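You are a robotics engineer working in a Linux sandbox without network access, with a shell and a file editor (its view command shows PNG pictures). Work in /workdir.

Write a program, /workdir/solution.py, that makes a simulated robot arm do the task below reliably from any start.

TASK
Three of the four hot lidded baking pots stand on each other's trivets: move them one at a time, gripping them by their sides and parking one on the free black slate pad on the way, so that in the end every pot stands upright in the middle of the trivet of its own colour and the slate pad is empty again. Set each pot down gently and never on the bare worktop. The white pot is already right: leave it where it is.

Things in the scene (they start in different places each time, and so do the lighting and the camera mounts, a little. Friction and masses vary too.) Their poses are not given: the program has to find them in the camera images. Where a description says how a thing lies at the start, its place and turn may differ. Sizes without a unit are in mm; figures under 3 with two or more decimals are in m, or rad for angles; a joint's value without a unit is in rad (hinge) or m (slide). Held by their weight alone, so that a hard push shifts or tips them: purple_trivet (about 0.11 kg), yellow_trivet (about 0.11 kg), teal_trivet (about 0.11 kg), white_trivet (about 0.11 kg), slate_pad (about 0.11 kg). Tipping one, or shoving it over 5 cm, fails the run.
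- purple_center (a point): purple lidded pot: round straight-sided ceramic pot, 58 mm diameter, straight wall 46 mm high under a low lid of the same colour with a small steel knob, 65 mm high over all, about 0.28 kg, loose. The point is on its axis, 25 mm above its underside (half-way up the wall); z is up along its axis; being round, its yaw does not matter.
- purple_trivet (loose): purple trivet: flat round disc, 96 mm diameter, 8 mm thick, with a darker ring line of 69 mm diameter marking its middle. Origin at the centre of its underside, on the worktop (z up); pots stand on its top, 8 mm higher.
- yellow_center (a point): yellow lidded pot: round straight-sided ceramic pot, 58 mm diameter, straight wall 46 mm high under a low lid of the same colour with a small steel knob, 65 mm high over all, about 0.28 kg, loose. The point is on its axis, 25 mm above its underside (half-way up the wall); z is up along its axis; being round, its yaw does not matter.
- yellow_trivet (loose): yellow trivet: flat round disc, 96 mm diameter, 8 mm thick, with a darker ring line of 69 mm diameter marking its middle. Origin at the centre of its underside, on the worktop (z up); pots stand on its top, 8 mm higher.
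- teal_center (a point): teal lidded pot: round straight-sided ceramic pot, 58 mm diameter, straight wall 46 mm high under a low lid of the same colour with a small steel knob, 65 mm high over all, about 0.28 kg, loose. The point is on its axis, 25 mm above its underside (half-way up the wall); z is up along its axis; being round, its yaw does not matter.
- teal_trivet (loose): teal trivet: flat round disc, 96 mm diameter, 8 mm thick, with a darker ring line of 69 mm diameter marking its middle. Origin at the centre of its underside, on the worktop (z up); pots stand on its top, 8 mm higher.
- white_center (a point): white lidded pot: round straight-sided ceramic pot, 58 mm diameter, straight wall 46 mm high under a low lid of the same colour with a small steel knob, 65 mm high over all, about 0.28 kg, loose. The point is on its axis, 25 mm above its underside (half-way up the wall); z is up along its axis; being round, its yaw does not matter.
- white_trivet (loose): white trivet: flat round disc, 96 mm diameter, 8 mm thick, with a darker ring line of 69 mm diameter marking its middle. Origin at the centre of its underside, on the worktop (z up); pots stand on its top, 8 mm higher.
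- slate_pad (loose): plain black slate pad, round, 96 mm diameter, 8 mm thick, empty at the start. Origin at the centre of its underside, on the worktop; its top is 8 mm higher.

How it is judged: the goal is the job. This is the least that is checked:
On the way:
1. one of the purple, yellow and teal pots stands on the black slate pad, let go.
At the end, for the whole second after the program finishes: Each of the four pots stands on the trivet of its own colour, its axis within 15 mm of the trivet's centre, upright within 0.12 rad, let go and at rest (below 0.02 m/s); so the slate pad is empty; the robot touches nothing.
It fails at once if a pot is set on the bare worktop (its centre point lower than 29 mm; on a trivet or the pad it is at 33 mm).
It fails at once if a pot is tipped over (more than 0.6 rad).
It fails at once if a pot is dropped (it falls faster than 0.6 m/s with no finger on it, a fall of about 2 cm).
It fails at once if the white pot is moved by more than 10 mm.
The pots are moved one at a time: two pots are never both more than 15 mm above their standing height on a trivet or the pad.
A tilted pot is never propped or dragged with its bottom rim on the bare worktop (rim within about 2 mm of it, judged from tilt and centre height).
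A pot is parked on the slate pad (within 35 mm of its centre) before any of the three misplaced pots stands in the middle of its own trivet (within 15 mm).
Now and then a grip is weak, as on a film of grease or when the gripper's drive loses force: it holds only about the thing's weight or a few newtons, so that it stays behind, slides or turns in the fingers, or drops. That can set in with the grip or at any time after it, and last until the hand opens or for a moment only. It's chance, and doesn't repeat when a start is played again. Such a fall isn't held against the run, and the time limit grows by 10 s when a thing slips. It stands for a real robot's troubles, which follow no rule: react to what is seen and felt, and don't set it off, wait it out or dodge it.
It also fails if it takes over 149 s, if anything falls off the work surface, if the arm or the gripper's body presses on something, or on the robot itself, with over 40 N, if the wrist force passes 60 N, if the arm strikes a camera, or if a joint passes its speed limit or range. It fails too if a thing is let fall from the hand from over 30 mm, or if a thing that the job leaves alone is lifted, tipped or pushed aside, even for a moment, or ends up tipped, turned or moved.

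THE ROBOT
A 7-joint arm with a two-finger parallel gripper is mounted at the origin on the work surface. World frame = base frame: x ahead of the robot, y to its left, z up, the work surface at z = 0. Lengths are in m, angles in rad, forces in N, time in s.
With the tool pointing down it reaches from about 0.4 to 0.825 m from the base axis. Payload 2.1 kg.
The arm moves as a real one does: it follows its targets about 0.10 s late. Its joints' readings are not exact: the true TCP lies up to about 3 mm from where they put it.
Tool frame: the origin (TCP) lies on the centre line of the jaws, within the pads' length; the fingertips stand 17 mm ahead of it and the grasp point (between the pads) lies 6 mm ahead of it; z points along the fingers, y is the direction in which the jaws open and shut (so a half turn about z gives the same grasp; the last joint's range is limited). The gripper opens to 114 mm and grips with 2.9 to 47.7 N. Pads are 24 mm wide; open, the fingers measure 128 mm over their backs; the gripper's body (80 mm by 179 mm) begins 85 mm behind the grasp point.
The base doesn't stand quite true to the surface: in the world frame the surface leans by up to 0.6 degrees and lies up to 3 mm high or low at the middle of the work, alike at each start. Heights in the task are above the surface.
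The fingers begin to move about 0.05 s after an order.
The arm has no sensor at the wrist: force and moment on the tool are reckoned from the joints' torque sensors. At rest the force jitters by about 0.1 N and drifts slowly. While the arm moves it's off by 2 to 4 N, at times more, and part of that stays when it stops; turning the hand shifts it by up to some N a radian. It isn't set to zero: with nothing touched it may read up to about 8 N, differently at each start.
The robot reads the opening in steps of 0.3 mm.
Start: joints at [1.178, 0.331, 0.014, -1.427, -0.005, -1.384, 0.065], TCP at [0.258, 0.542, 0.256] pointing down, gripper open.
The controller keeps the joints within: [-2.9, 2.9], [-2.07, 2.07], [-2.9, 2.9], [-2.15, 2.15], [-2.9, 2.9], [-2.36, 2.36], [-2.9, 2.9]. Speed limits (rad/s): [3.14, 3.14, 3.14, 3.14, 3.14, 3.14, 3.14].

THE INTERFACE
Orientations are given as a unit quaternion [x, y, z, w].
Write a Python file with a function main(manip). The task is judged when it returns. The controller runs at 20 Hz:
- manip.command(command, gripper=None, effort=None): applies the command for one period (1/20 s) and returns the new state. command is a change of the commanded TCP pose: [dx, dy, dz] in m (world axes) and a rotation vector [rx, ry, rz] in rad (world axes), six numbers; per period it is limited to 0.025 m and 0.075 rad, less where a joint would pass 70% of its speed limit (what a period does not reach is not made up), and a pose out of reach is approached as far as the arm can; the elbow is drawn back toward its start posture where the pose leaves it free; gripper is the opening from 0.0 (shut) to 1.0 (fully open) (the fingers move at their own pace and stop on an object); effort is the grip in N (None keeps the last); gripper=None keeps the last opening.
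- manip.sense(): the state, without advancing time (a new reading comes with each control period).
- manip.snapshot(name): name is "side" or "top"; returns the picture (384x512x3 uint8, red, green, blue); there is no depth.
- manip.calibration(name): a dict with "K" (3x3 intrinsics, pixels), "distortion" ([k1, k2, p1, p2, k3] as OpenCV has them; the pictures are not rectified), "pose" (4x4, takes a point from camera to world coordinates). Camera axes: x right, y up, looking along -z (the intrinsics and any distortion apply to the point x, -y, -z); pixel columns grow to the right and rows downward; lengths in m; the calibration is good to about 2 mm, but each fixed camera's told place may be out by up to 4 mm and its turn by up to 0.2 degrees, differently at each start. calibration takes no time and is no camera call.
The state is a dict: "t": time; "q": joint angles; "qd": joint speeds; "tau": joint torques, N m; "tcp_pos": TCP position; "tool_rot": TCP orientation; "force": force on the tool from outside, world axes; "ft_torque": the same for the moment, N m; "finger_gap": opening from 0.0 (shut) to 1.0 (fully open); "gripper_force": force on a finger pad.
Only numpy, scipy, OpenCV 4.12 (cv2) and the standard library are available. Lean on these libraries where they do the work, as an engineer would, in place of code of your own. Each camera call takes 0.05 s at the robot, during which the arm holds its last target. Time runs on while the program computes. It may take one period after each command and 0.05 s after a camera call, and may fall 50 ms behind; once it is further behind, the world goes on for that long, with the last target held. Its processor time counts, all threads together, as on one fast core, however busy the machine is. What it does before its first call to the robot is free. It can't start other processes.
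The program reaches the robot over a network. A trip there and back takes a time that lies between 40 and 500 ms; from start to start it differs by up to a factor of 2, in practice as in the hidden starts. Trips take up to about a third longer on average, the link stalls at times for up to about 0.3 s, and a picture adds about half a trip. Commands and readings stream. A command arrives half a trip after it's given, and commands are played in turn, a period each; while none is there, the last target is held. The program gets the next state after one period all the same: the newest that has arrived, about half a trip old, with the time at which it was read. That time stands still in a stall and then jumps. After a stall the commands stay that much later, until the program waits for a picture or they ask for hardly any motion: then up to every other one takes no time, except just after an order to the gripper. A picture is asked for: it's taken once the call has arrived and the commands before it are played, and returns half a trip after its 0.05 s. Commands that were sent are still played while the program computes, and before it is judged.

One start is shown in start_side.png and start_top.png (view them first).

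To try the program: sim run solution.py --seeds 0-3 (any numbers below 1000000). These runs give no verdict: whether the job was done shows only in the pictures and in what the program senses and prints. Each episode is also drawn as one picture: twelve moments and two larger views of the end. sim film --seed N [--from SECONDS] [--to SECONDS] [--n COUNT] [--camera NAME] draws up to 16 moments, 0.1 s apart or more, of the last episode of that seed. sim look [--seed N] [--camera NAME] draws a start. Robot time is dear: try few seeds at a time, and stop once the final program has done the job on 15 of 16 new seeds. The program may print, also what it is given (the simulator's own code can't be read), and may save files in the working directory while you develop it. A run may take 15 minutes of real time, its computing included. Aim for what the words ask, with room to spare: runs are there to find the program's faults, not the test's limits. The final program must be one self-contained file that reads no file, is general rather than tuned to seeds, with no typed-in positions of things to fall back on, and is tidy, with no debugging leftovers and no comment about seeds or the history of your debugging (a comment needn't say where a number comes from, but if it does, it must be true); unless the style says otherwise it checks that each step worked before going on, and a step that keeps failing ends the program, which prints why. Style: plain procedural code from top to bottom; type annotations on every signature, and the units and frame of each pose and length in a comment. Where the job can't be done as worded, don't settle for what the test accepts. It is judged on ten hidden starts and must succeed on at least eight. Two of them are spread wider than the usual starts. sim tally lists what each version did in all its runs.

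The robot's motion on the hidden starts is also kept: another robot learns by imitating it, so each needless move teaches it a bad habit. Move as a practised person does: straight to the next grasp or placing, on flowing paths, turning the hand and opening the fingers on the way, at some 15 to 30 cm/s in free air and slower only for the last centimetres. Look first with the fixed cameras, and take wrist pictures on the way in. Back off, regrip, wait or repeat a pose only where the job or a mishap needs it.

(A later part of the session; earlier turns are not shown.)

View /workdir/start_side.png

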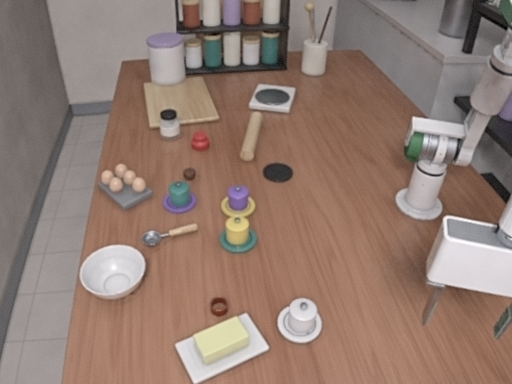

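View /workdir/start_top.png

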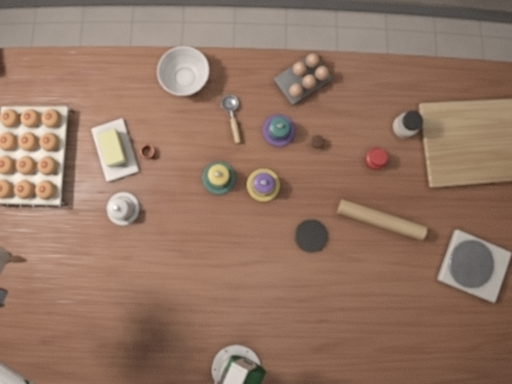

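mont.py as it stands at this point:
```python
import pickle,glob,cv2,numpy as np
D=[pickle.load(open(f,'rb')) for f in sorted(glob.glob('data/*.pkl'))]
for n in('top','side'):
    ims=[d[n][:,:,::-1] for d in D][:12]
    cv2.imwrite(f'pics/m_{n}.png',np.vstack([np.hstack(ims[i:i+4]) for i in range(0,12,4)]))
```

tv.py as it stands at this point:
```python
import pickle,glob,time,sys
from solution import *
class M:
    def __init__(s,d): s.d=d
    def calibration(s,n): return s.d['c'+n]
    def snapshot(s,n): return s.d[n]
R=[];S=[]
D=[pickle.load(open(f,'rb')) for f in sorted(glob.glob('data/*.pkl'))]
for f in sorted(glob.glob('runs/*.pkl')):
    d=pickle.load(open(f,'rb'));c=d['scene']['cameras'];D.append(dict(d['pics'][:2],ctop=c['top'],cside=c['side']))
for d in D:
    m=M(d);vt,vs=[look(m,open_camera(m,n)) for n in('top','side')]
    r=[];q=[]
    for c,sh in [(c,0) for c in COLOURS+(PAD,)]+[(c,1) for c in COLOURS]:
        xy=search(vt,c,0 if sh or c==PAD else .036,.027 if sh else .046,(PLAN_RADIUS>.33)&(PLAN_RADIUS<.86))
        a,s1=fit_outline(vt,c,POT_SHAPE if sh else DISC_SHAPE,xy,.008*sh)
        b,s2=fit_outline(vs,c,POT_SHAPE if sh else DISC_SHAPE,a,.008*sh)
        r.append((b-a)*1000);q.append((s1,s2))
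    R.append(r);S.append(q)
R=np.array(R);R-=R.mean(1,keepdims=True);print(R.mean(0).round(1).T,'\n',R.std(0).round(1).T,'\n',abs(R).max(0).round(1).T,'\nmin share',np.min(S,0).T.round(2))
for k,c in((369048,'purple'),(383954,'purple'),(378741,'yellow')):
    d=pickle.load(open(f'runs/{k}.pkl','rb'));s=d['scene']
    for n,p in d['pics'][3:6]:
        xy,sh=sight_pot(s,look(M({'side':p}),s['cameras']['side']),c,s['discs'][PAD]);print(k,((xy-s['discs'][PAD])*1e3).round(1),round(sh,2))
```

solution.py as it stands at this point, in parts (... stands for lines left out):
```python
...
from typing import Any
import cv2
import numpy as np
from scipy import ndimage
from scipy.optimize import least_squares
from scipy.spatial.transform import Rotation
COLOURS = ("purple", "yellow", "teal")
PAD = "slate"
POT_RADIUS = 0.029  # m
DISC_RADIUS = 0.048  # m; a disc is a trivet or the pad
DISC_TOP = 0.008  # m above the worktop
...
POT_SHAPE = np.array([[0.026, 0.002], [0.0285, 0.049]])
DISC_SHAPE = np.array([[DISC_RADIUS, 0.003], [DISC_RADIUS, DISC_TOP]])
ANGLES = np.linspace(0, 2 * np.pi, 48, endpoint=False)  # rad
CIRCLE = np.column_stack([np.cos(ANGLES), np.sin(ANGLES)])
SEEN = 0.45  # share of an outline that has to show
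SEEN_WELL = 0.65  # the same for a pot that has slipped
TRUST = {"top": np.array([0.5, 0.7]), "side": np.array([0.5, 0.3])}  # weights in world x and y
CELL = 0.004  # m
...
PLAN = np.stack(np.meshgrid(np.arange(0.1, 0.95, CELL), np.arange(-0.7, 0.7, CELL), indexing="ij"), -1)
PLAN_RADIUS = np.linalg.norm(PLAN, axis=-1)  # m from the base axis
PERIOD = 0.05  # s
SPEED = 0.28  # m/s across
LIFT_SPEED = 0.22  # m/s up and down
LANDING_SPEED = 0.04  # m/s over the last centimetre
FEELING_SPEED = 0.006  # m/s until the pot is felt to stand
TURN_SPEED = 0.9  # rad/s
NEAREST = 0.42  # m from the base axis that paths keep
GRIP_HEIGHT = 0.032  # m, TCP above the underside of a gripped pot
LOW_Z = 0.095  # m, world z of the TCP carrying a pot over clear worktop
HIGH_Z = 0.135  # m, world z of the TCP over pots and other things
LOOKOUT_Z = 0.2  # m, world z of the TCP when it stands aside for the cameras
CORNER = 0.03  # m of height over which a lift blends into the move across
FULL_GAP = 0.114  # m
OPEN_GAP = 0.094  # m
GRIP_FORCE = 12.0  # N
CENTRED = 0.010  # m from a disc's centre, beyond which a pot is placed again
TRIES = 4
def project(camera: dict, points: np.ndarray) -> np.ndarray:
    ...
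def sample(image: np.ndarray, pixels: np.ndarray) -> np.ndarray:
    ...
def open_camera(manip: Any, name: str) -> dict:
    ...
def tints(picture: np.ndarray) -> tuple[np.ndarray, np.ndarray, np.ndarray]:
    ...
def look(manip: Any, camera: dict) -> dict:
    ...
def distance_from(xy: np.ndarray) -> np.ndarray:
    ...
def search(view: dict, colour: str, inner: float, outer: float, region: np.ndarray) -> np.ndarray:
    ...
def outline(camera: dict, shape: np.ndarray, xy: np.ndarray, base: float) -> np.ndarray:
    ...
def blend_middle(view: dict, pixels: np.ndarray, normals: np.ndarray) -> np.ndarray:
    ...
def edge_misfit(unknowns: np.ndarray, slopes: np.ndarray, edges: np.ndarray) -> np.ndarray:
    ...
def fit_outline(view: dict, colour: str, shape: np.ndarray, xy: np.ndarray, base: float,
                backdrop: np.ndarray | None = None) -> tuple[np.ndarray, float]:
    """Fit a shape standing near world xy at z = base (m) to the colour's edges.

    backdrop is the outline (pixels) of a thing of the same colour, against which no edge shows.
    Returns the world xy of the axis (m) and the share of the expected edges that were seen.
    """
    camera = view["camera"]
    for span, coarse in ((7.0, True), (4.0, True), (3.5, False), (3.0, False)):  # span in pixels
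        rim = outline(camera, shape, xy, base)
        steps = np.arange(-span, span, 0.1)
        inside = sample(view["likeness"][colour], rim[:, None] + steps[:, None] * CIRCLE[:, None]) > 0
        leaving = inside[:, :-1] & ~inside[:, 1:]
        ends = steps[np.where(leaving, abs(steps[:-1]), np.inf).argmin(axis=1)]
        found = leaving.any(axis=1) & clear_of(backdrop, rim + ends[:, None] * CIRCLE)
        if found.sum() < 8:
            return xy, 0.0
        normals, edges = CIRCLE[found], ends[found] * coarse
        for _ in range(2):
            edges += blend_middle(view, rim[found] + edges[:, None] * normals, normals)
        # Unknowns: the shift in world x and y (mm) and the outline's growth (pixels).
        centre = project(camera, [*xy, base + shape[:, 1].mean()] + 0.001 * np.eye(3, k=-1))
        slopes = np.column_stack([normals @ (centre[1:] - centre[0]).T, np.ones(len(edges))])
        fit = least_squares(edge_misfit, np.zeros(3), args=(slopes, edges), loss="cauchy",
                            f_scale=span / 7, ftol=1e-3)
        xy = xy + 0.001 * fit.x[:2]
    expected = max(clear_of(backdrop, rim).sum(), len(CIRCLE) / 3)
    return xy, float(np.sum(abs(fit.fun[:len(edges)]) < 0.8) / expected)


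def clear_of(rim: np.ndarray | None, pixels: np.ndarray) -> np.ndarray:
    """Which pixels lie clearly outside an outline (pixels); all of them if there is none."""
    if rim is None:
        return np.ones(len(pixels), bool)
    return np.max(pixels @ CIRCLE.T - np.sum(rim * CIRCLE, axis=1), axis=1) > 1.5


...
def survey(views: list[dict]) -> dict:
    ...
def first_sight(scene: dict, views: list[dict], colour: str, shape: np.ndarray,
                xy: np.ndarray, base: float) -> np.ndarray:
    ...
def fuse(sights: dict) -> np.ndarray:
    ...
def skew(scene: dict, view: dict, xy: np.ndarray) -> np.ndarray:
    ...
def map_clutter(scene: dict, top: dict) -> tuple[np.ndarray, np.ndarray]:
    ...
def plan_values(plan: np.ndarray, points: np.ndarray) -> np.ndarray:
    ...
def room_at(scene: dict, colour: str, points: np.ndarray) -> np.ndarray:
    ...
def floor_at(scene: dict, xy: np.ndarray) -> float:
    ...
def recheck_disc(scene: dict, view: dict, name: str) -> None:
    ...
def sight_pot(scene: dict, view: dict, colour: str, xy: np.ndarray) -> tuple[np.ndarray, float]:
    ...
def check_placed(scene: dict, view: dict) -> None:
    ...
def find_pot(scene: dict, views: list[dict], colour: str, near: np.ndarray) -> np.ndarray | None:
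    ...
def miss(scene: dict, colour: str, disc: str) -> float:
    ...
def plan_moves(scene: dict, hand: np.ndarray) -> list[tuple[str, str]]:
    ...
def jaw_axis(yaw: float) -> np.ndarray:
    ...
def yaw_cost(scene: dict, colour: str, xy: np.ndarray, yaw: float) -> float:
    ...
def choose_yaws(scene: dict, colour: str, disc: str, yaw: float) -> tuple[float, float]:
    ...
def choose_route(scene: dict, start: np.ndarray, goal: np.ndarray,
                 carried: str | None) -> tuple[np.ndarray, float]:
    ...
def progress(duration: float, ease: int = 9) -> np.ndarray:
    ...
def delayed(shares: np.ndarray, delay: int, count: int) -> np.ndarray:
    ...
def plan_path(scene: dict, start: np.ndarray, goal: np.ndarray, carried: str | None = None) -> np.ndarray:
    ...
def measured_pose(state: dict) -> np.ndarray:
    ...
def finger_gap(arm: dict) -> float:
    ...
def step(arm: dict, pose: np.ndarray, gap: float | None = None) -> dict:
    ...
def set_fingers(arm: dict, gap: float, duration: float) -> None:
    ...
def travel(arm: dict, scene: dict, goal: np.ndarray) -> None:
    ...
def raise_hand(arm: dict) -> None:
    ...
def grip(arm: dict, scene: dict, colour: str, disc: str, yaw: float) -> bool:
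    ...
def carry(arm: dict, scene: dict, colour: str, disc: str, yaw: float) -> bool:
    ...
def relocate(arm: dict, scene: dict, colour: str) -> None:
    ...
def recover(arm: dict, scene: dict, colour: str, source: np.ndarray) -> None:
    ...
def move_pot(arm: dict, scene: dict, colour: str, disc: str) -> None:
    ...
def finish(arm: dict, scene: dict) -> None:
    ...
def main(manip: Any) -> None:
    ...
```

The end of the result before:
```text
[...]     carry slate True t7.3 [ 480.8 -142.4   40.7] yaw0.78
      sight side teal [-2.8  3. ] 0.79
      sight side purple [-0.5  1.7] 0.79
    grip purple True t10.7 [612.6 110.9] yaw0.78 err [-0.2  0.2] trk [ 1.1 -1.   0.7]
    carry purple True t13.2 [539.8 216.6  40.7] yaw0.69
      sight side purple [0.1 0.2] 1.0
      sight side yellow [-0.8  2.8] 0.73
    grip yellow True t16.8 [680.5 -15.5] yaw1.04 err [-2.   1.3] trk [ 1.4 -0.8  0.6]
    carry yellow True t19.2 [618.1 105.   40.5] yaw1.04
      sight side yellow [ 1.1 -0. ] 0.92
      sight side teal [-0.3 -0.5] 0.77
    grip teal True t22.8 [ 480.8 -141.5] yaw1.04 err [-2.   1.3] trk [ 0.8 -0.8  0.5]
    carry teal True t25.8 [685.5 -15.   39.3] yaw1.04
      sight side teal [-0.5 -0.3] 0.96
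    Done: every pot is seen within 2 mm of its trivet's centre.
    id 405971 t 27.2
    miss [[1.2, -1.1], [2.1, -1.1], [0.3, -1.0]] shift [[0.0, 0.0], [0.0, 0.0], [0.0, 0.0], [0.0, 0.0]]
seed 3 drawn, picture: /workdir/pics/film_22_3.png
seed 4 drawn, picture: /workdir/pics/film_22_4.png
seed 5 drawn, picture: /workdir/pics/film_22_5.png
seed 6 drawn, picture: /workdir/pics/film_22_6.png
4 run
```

```bash
cd /workdir; cat > lg.py <<'E'
import pickle,sys,numpy as np
d=pickle.load(open(f'runs/{sys.argv[1]}.pkl','rb'))
for c,g,r in d['log']:
    if float(sys.argv[2])<=r['t']<=float(sys.argv[3]): print('%.2f'%r['t'],(c[:3]*1e3).round(1),g and round(g,2),(r['tcp_pos']*1e3).round(1),r['force'].round(1),'gap %.1f gf %.1f'%(r['finger_gap']*114,r['gripper_force']))
E
cat > cr.py <<'E'
import pickle,sys
from solution import *
d=pickle.load(open(f'runs/{sys.argv[1]}.pkl','rb'));s=d['scene'];ims=[];W=int(sys.argv[3]) if len(sys.argv)>3 else 70
for n,p in d['pics']:
    u=tuple(map(float,project(s['cameras'][n],np.array([*s['discs'][sys.argv[2]],.03])).round()))
    ims.append(cv2.resize(cv2.getRectSubPix(p,(W,W),u),(320,320),interpolation=2))
while len(ims)%6: ims.append(ims[0]*0)
cv2.imwrite('pics/za.png',np.vstack([np.hstack(ims[i:i+6]) for i in range(0,len(ims),6)])[...,::-1])
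E
python3 lg.py 392011 16.8 21.3; python3 lg.py 392011 33.8 34.6; python3 cr.py 392011 yellow; sim tally | tail -4
```

View /workdir/pics/za.png

```text
17.18 [0.  0.  0.2] None [591.6 124.1  40.2] [-0.7  1.7  1.3] gap 58.0 gf 12.0
17.23 [0.  0.  0.9] None [591.6 124.1  40.2] [-0.7  1.6  1.5] gap 58.0 gf 12.0
17.27 [0.  0.  2.3] None [591.6 124.1  40.2] [-0.7  1.6  1.4] gap 58.0 gf 12.0
17.28 [0.  0.  4.2] None [591.6 124.   40.2] [-0.7  1.5  1.5] gap 58.0 gf 12.0
17.32 [0.  0.  6.3] None [591.6 124.   40.2] [-0.5  1.6  1.7] gap 58.0 gf 12.0
17.43 [0.  0.  8.2] None [591.6 124.   40.2] [-0.8  1.7  1.9] gap 58.0 gf 12.0
17.48 [0.  0.  9.6] None [591.6 124.1  40.2] [-0.5  1.7  1.7] gap 58.0 gf 12.0
17.52 [ 0.   0.  10.4] None [591.4 124.   40.2] [0.3 2.1 0.6] gap 58.0 gf 12.0
17.57 [ 0.   0.  10.6] None [590.1 123.6  40.3] [ 2.   1.7 -1.7] gap 58.0 gf 12.0
17.62 [ 0.   0.  10.4] None [587.1 122.9  41.6] [ 1.5  0.3 -3.4] gap 58.0 gf 12.0
17.68 [-0.2 -0.2  9.6] None [584.6 122.1  46. ] [ 1.   0.8 -4.1] gap 58.0 gf 12.0
17.72 [-1.  -0.7  8.2] None [584.4 121.9  52.1] [ 1.2  0.3 -4.6] gap 58.0 gf 12.0
17.75 [-2.5 -1.8  6.3] None [585.7 122.3  58.2] [ 1.1  0.7 -3.5] gap 58.0 gf 12.0
17.77 [-4.5 -3.2  4.2] None [586.8 122.8  63.2] [ 0.1 -0.2 -5.8] gap 58.0 gf 12.0
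17.82 [-6.6 -5.   2.3] None [589.1 123.4  73.6] [ 3.   2.  -4.9] gap 58.0 gf 12.0
17.92 [-8.5 -6.6  0.9] None [589.  123.3  93.1] [ 0.9  0.4 -2.6] gap 58.0 gf 12.0
17.97 [-9.7 -8.   0.2] None [589.2 123.3 103.1] [ 0.5 -0.9 -2.5] gap 58.0 gf 12.0
18.02 [-10.1  -9.    0. ] None [588.9 123.  113.6] [ 0.1 -1.6 -3.2] gap 58.0 gf 12.0
18.07 [-10.   -9.5   0. ] None [587.  122.3 121. ] [ 2.8  0.7 -3.3] gap 58.0 gf 12.0
18.12 [-9.6 -9.9  0. ] None [584.4 121.1 127.5] [ 2.3 -0.8 -1.9] gap 58.0 gf 12.0
18.16 [ -9.2 -10.3   0. ] None [582.3 119.9 130.9] [ 5.1 -0.1 -1.4] gap 58.0 gf 12.0
18.21 [ -8.7 -10.7   0. ] None [575.  115.7 133.8] [ 3.1  1.1 -0.9] gap 58.0 gf 12.0
18.27 [ -8.2 -11.    0. ] None [563.3 105.5 135. ] [ 3.   1.6 -1.4] gap 58.0 gf 12.0
18.30 [ -7.7 -11.4   0. ] None [558.4 101.1 135.2] [ 4.2  3.  -3.1] gap 58.0 gf 12.0
18.35 [ -7.1 -11.8   0. ] None [548.5  91.8 135.4] [ 3.   1.4 -1.9] gap 58.0 gf 12.0
18.42 [ -6.5 -12.1   0. ] None [535.4  78.7 135.5] [ 1.4  0.  -3.8] gap 58.0 gf 12.0
18.48 [ -5.9 -12.5   0. ] None [524.2  66.7 135.7] [ 1.9  1.4 -3.9] gap 58.0 gf 12.0
18.52 [ -5.2 -12.8   0. ] None [514.6  56.  135.7] [ 2.3  1.3 -3.4] gap 58.0 gf 12.0
18.54 [ -4.5 -13.    0. ] None [511.5  52.3 135.8] [ 2.   3.1 -2.1] gap 58.0 gf 12.0
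18.59 [ -3.8 -13.2   0. ] None [502.4  41.1 135.8] [ 1.1  1.4 -1. ] gap 58.0 gf 12.0
18.66 [ -3.1 -13.4   0. ] None [492.5  25.8 135.9] [ 0.6  2.6 -1.9] gap 58.0 gf 12.0
18.72 [ -2.4 -13.6   0. ] None [484.5  12.  135.9] [ 0.7  1.8 -1.1] gap 58.0 gf 12.0
18.76 [ -1.7 -13.7   0. ] None [479.3   1.8 136. ] [ 1.2  1.7 -2.6] gap 58.0 gf 12.0
18.81 [ -1.  -13.7   0. ] None [473.7 -10.8 136. ] [ 2.7  2.  -2.8] gap 58.0 gf 12.0
18.87 [ -0.4 -13.8   0. ] None [467.9 -25.7 136. ] [-0.7  1.2 -1.7] gap 58.0 gf 12.0
18.91 [  0.3 -13.8   0. ] None [464.4 -36.6 136. ] [ 2.1  0.9 -1.3] gap 58.0 gf 12.0
18.96 [  0.9 -13.7   0. ] None [460.8 -49.8 136. ] [ 0.8  1.1 -2.3] gap 58.0 gf 12.0
19.00 [  1.4 -13.7   0. ] None [458.4 -60.7 136. ] [ 0.1  0.4 -2.9] gap 58.0 gf 12.0
19.05 [  2.  -13.6   0. ] None [456.1 -73.6 136.2] [ 2.   2.2 -2.1] gap 58.0 gf 12.0
19.12 [  2.4 -13.3   0. ] None [453.1 -90.8 135.9] [-0.4  1.1 -2.1] gap 58.0 gf 12.0
19.18 [  2.6 -12.3   0. ] None [ 450.8 -105.8  135.6] [ 0.6  0.8 -3. ] gap 58.0 gf 12.0
19.23 [  2.6 -10.4  -0.2] None [ 450.9 -119.5  135.6] [-1.3  0.6 -1.4] gap 58.0 gf 12.0
19.26 [ 2.1 -8.  -0.9] None [ 451.2 -128.7  135.7] [ 1.1  0.6 -0.3] gap 58.0 gf 12.0
19.30 [ 1.5 -5.3 -2.3] None [ 451.8 -140.2  135.7] [ 1.9  2.1 -2.7] gap 58.0 gf 12.0
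19.35 [ 0.8 -2.9 -4.1] None [ 452.8 -152.1  135.8] [-0.1  1.1 -1.9] gap 58.0 gf 12.0
19.42 [ 0.3 -1.2 -6.2] None [ 454.9 -167.4  135.7] [ 0.1  1.5 -2.5] gap 58.0 gf 12.0
19.47 [ 0.1 -0.3 -8.1] None [ 457.9 -179.6  135.7] [ 1.4  1.4 -3.9] gap 58.0 gf 12.0
19.52 [ 0.  -0.  -9.5] None [ 460.9 -192.6  135.7] [ 0.1  1.9 -2.4] gap 58.0 gf 12.0
19.53 [  0.    0.  -10.2] None [ 461.9 -196.9  135.7] [ 0.4  0.1 -1.2] gap 58.0 gf 12.0
19.57 [  0.    0.  -10.2] None [ 464.  -205.6  135.4] [ 1.7  0.1 -2.5] gap 58.0 gf 12.0
19.65 [ 0.   0.  -9.5] None [ 466.6 -218.9  133.4] [ 2.1  1.1 -0.1] gap 58.0 gf 12.0
19.73 [ 0.   0.  -8.1] None [ 468.2 -224.5  127.4] [0.5 0.1 0.4] gap 58.0 gf 12.0
19.77 [ 0.   0.  -6.7] None [ 469.6 -225.9  122.1] [ 1.3 -1.5  0.2] gap 58.0 gf 12.0
19.82 [ 0.   0.  -5.7] None [ 471.7 -226.5  114.4] [ 1.2  1.4 -0.2] gap 58.0 gf 12.0
19.88 [ 0.   0.  -4.3] None [ 472.7 -226.5  105.3] [3.7 0.3 0.6] gap 58.0 gf 12.0
19.92 [ 0.   0.  -2.9] None [ 472.4 -226.1   96.9] [-0.   1.4 -0.7] gap 58.0 gf 12.0
19.93 [ 0.   0.  -2.2] None [ 472.3 -226.    93.5] [ 0.2  1.1 -0.4] gap 58.0 gf 12.0
19.98 [ 0.   0.  -1.5] None [ 471.9 -225.7   83.5] [1.3 0.5 0.2] gap 58.0 gf 12.0
20.07 [ 0.   0.  -0.5] None [ 471.2 -225.2   67.8] [ 0.7  0.2 -3. ] gap 58.0 gf 12.0
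20.12 [ 0.   0.  -0.3] None [ 471.  -225.1   62. ] [ 0.5 -1.7 -2.5] gap 58.0 gf 12.0
20.18 [ 0.   0.  -0.3] None [ 470.8 -225.1   55.2] [ 0.6 -0.4 -0.1] gap 58.0 gf 12.0
20.23 [ 0.   0.  -0.3] None [ 470.8 -225.1   50.7] [-1.3  0.6 -1.3] gap 58.0 gf 12.0
20.27 [ 0.   0.  -0.3] None [ 470.8 -225.2   47.4] [-0.1 -0.6 -2. ] gap 58.0 gf 12.0
20.32 [ 0.   0.  -0.3] None [ 470.8 -225.2   45. ] [-1.3  0.7 -1.8] gap 58.0 gf 12.0
20.38 [ 0.   0.  -0.3] None [ 470.7 -225.1   43.5] [-0.8  1.4 -1.5] gap 58.0 gf 12.0
20.43 [ 0.   0.  -0.3] None [ 470.7 -225.1   42.7] [-0.6  1.4 -2.2] gap 58.0 gf 12.0
20.48 [ 0.   0.  -0.3] None [ 470.7 -225.2   42.2] [ 0.4  1.2 -2.9] gap 58.0 gf 12.0
20.52 [ 0.   0.  -0.3] None [ 470.7 -225.3   41.9] [ 0.3  1.  -2.3] gap 58.0 gf 12.0
20.54 [ 0.   0.  -0.3] None [ 470.7 -225.3   41.7] [ 0.7  0.7 -2.1] gap 58.0 gf 12.0
20.58 [ 0.   0.  -0.3] None [ 470.7 -225.3   41.7] [0.9 1.3 0.7] gap 58.0 gf 12.0
20.68 [ 0.   0.  -0.3] None [ 470.7 -225.3   41.6] [-0.4  1.9  5.4] gap 58.0 gf 12.0
20.73 [0.  0.  3.2] None [ 470.7 -225.3   41.6] [-1.5  2.1  9. ] gap 58.0 gf 12.0
20.77 [0. 0. 0.] 0.82 [ 470.8 -225.4   41.5] [-2.1  2.  10.7] gap 58.0 gf 12.0
20.78 [0. 0. 0.] 0.82 [ 470.9 -225.4   41.5] [-2.   1.8 10.5] gap 58.0 gf 12.0
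20.83 [0. 0. 0.] 0.82 [ 471.1 -225.5   41.5] [-2.1  2.3 11.5] gap 58.0 gf 12.0
20.93 [0.  0.  0.2] 0.82 [ 471.1 -225.5   41.5] [-2.5  2.8 15.4] gap 58.0 gf 12.0
20.93 [0.  0.  0.9] 0.82 [ 471.1 -225.5   41.5] [-2.5  2.8 15.4] gap 58.0 gf 12.0
20.98 [0.  0.  2.3] 0.82 [ 471.1 -225.5   41.5] [-3.3  3.1 15.8] gap 58.0 gf 12.0
21.07 [0.  0.  4.2] 0.82 [ 472.1 -225.8   41. ] [0.1 0.6 0. ] gap 60.3 gf 0.0
21.09 [0.  0.  6.2] 0.82 [ 472.3 -225.9   40.7] [-0.2  0.1 -0.7] gap 61.7 gf 0.0
21.14 [0.  0.  8.1] 0.82 [ 472.4 -226.2   40.6] [-0.2  0.7  0.8] gap 67.5 gf 0.0
21.21 [0.  0.  9.5] 0.82 [ 471.3 -226.    40.2] [0.5 0.4 0.6] gap 76.1 gf 0.0
21.27 [ 0.   0.  10.2] 0.82 [ 470.1 -225.7   40.5] [ 0.8 -0.8  0.8] gap 85.0 gf 0.0
33.80 [0. 0. 0.] 0.0 [ 475.8 -193.3   41.8] [2.  0.2 0.9] gap 93.9 gf 0.0
33.85 [0. 0. 0.] 0.0 [ 475.7 -193.2   40.8] [1.4 0.7 0.8] gap 93.0 gf 0.0
33.92 [0. 0. 0.] 0.0 [ 475.7 -193.1   40.5] [1.5 0.5 1.1] gap 85.6 gf 0.0
34.35 [0. 0. 0.] 0.82 [ 475.8 -192.3   40.1] [2.6 1.  1.5] gap 28.7 gf 0.2
34.40 [0. 0. 0.] 0.82 [ 475.9 -191.8   39.9] [1.3 1.1 1.6] gap 22.1 gf 0.4
34.47 [0. 0. 0.] 0.82 [ 476.2 -190.9   39.9] [1.6 1.3 0.4] gap 12.9 gf 0.3
34.51 [0.  0.  0.2] 0.82 [ 476.2 -190.9   39.9] [ 2.2  1.2 -0.2] gap 7.2 gf 0.3
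34.56 [0.  0.  0.9] 0.82 [ 476.1 -191.    39.9] [2.2 0.9 0.2] gap 2.6 gf 0.3
version 3, exp.py: 1 runs, on seeds 2; peak wrist force 29 N, highest fall 0 mm, largest shift of a thing to be left alone 0 mm
version 4, dev.py: 3 runs, on seeds 0-2; peak wrist force 29 N, highest fall 0 mm, largest shift of a thing to be left alone 0 mm
version 5, dev.py: 4 runs, on seeds 3-6; peak wrist force 16 N, highest fall 0 mm, largest shift of a thing to be left alone 0 mm
The program as it stands hasn't run.
```

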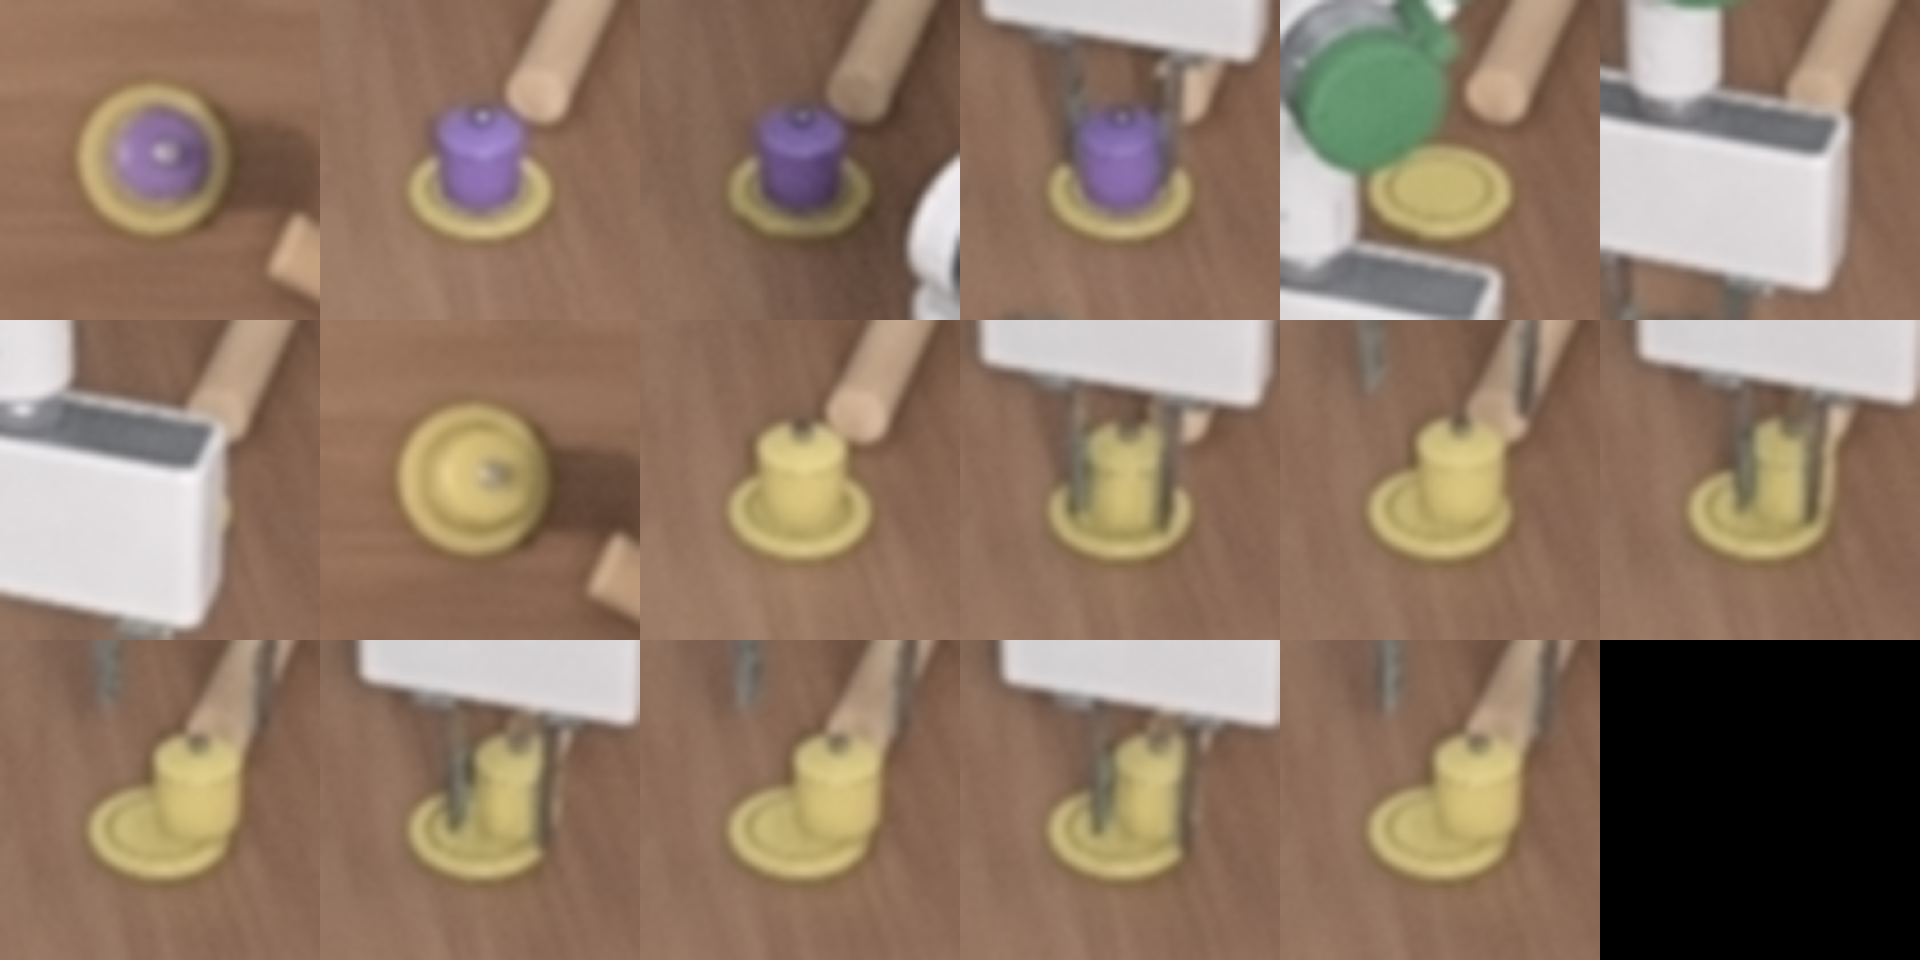

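```bash
cd /workdir; python3 - <<'E'
s=open('solution.py').read()
s=s.replace('''def clear_of(''','''def filled(view: dict, rim: np.ndarray) -> np.ndarray:
    """A mask of the view's size that is 1 inside an outline (pixels) and 0 elsewhere."""
    mask = np.zeros(view["picture"].shape[:2], np.float32)
    return cv2.fillConvexPoly(mask, (16 * rim).round().astype(np.int32), 1.0, shift=4)


def match_pot(view: dict, colour: str, xy: np.ndarray, base: float, backdrop: np.ndarray) -> np.ndarray:
    """World xy (m) near xy at which a pot standing at z = base (m) best covers its colour.

    Pixels inside the backdrop, the outline of a thing of the same colour, count for nothing.
    """
    camera = view["camera"]
    pot = filled(view, outline(camera, POT_SHAPE, xy, base))
    left, top, width, height = cv2.boundingRect(pot.astype(np.uint8))
    if width == 0:
        return xy
    evidence = view["likeness"][colour] * (1 - filled(view, backdrop + CIRCLE))
    cover = cv2.matchTemplate(evidence, pot[top:top + height, left:left + width], cv2.TM_CCORR)
    shifts = np.arange(-0.05, 0.051, 0.002)  # m
    places = np.stack(np.meshgrid(xy[0] + shifts, xy[1] + shifts, [base + 0.03]), -1)[:, :, 0]
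    corners = project(camera, places) - project(camera, np.array([*xy, base + 0.03])) + [left, top]
    return places.reshape(-1, 3)[sample(cover, corners).argmax(), :2]


def fit_knob(view: dict, xy: np.ndarray, base: float) -> np.ndarray | None:
    """World xy (m) of the knob, a grey spot on the lid of a pot near xy at z = base (m), or None."""
    shifts = np.arange(-0.04, 0.041, 0.001)  # m
    places = np.stack(np.meshgrid(xy[0] + shifts, xy[1] + shifts, [base + KNOB_HEIGHT]), -1)[:, :, 0]
    chroma = np.ptp(sample(view["picture"], project(view["camera"], places)), axis=2)
    spot = cv2.morphologyEx(chroma, cv2.MORPH_BLACKHAT, cv2.getStructuringElement(cv2.MORPH_ELLIPSE, (29, 29)))
    spot = cv2.GaussianBlur(spot, (0, 0), 3) * (np.linalg.norm(places[..., :2] - xy, axis=2) < 0.016)
    knob = places.reshape(-1, 3)[spot.argmax(), :2]
    return knob if spot.max() > 4 and np.linalg.norm(knob - xy) < 0.014 else None


def clear_of(''')
s=s.replace("ANGLES = ","KNOB_HEIGHT = 0.058  # m above the pot's underside\nANGLES = ")
s=s.replace('''    for span, coarse in ((7.0, True), (4.0, True), (3.5, False), (3.0, False)):  # span in pixels
''','''    for span, coarse in passes:
''')
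s=s.replace('''    camera = view["camera"]
    for span, coarse''','''    camera = view["camera"]
    passes = [(7.0, True), (4.0, True), (3.5, False), (3.0, False)]  # pixels searched to either side
    if backdrop is not None:
        xy, passes = match_pot(view, colour, xy, base, backdrop), passes[2:]
    for span, coarse''')
s=s.replace('''    expected = max(clear_of(backdrop, rim).sum(), len(CIRCLE) / 3)
    return xy, float(np.sum(abs(fit.fun[:len(edges)]) < 0.8) / expected)''','''    expected = clear_of(backdrop, rim)
    matched = (abs(fit.fun[:len(edges)]) < 0.8) & expected[found]
    return xy, float(matched.sum() / max(expected.sum(), len(CIRCLE) / 2))''')
open('solution.py','w').write(s)
E
cat > tk.py <<'E'
import pickle,glob
from solution import *
class M:
    def __init__(s,d): s.d=d
    def calibration(s,n): return s.d['c'+n]
    def snapshot(s,n): return s.d[n]
rng=np.random.default_rng(0)
for f in sorted(glob.glob('data/*.pkl')):
    m=M(pickle.load(open(f,'rb')));V=[look(m,open_camera(m,n)) for n in('top','side')];s=survey(V);o=[]
    for c in COLOURS:
        p=s['pots'][c]+skew(s,V[0],s['pots'][c]);k=fit_knob(V[0],p+rng.uniform(-6,6,2)/1e3,.008);o.append(None if k is None else ((k-p)*1e3).round(1).tolist())
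    print(o)
for f in sorted(glob.glob('runs/*.pkl')):
    d=pickle.load(open(f,'rb'));s=d['scene'];print(f)
    for i,(n,p) in enumerate(d['pics'][:11]):
        if i<5: continue
        v=look(M({n:p}),s['cameras'][n]);o=[]
        for c in COLOURS:
            xy,sh=sight_pot(s,v,c,s['discs'][c]);o.append(f"{c} {((xy-s['discs'][c])*1e3).round(1)} {sh:.2f}")
            if n=='top':
                k=fit_knob(v,s['discs'][c],.008);o.append(str(k if k is None else ((k-skew(s,v,k)-s['discs'][c])*1e3).round(1)))
        print('  ',i,n,*o)
E
cat > td.py <<'E'
import pickle,glob,numpy as np,os,sys
for f in sorted(glob.glob('runs/*.pkl'),key=os.path.getmtime)[-int(sys.argv[1]):]:
    L=pickle.load(open(f,'rb'))['log'];o=[]
    for i in range(30,len(L)):
        if L[i][1] and L[i-1][1] is None:
            b=np.median([r['force'][2] for _,_,r in L[i-30:i]]);H=[r for _,_,r in L[i-2:i+16] if r['gripper_force']>5]
            if H: o.append('z %.1f>%.1f F %.0f|'%(L[i-2][2]['tcp_pos'][2]*1e3,min(r['tcp_pos'][2] for r in H)*1e3,max(r['force'][2] for r in H)-b))
    print(f,*o)
E
python3 tk.py; python3 td.py 7
```

```text
[[-1.4, -1.8], [-1.5, -0.8], [-3.2, 1.0]]
[[-0.7, 1.8], [0.5, -1.8], [-1.2, -2.0]]
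[[-0.7, -1.6], [1.8, -1.9], [-0.6, -0.5]]
[[-0.4, -1.9], [-0.7, -2.5], [-1.0, -1.2]]
[[0.4, -1.4], [-1.0, -2.2], [-1.8, -1.2]]
[[-0.7, -1.3], [-0.4, -0.3], [-1.7, -0.3]]
[[-1.2, -1.3], [-0.8, -0.7], [-0.1, -0.1]]
[[0.1, -1.9], [-0.3, -1.3], [-0.3, -1.5]]
[[-1.0, -1.0], [-1.6, -1.1], [-0.5, 0.7]]
[[0.0, -1.2], [-0.6, -2.4], [-2.2, -5.4]]
[[-0.1, -1.6], [1.1, -2.0], [-1.4, -2.9]]
[[-0.6, -0.7], [-0.6, -0.7], [-3.5, -1.9]]
[[0.3, -1.5], [-0.0, -1.9], [-0.6, -5.1]]
[[0.4, -1.5], [2.1, -1.0], [-0.6, -3.6]]
runs/369048.pkl
   5 side purple [ 8. 50.] 0.00 yellow [ 2.  -0.8] 0.88 teal [-0.9  0.9] 1.00
   6 side purple [10.1 -2.3] 1.00 yellow [ 2.  -0.8] 0.88 teal [-1.   0.8] 1.00
runs/369718.pkl
   5 side purple [ 0.  -1.5] 1.00 yellow [ 0. 32.] 0.00 teal [ 0.4 -1.7] 0.92
   6 side purple [ 0.3 -0.3] 1.00 yellow [0.5 2.4] 0.96 teal [ 0.3 -2. ] 0.92
runs/377914.pkl
   5 side purple [-0.4 -0.4] 1.00 yellow [-2.2 -0.7] 0.80 teal [ 8. 40.] 0.00
   6 side purple [-0.4 -0.4] 1.00 yellow [-2.  -0.7] 1.00 teal [-0.6  8. ] 1.00
runs/378741.pkl
   5 side purple [-0.3  0.2] 1.00 yellow [-2. 34.] 0.00 teal [ 0.8 -2.2] 0.96
   6 side purple [-0.3  0.7] 0.96 yellow [-1.  -2.3] 1.00 teal [ 0.7 -2.1] 0.96
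runs/383954.pkl
   5 side purple [ 0. 36.] 0.00 yellow [ 3.6 -1.3] 0.83 teal [0.6 3.5] 1.00
   6 side purple [-0.2  2.8] 0.96 yellow [ 3.5 -1.5] 0.83 teal [-1.4  5. ] 0.72
runs/392011.pkl
   5 side purple [ 2.  -0.7] 0.92 yellow [ 6. 42.] 0.00 teal [-4. 30.] 0.00
   6 side purple [ 2.  -0.5] 0.88 yellow [ 6. 42.] 0.00 teal [-0. -1.] 1.00
   7 top purple [  4. -14.] 0.00 [ 1.3 -2.4] yellow [11.9 18.6] 0.00 [-0.8 -2.6] teal [8. 0.] 0.00 [-0.8 -1. ]
   8 side purple [ 1.9 -0.4] 0.92 yellow [-0.4 -0.7] 0.96 teal [-0.1 -1.4] 1.00
   9 side purple [ 1.9 -0.5] 0.92 yellow [-5.3 -0.4] 0.72 teal [-0.1 -1.3] 1.00
   10 side purple [ 1.9 -0.5] 0.88 yellow [-14.7  -5.1] 0.96 teal [-0.1 -1.2] 1.00
runs/405971.pkl
   5 side purple [ 1. -1.] 0.96 yellow [ 2.1 -1.2] 0.92 teal [ 0. 34.] 0.00
   6 side purple [ 1.1 -1. ] 0.96 yellow [ 2.4 -1.4] 0.96 teal [0.3 0.5] 1.00
runs/378741.pkl z 43.7>43.6 F 16| z 42.7>42.6 F 12| z 42.6>42.4 F 20| z 41.3>41.1 F 13|
runs/383954.pkl z 42.4>42.2 F 15| z 41.6>41.5 F 12| z 42.7>42.7 F 7| z 43.3>43.1 F 15|
runs/369048.pkl z 43.1>42.9 F 19| z 42.9>42.7 F 13| z 43.2>43.1 F 15| z 40.9>38.1 F 5|
runs/405971.pkl z 40.7>40.6 F 14| z 40.7>40.6 F 13| z 40.6>40.5 F 13| z 39.3>39.2 F 10|
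runs/369718.pkl z 39.2>39.0 F 17| z 39.9>39.8 F 16| z 40.5>40.3 F 20| z 41.0>40.9 F 11|
runs/377914.pkl z 40.1>40.0 F 10| z 38.0>37.9 F 10| z 39.6>39.5 F 13| z 43.5>43.4 F 14|
runs/392011.pkl z 40.1>39.9 F 19| z 43.0>42.9 F 16| z 41.6>41.5 F 17| z 39.8>39.7 F 12|
```

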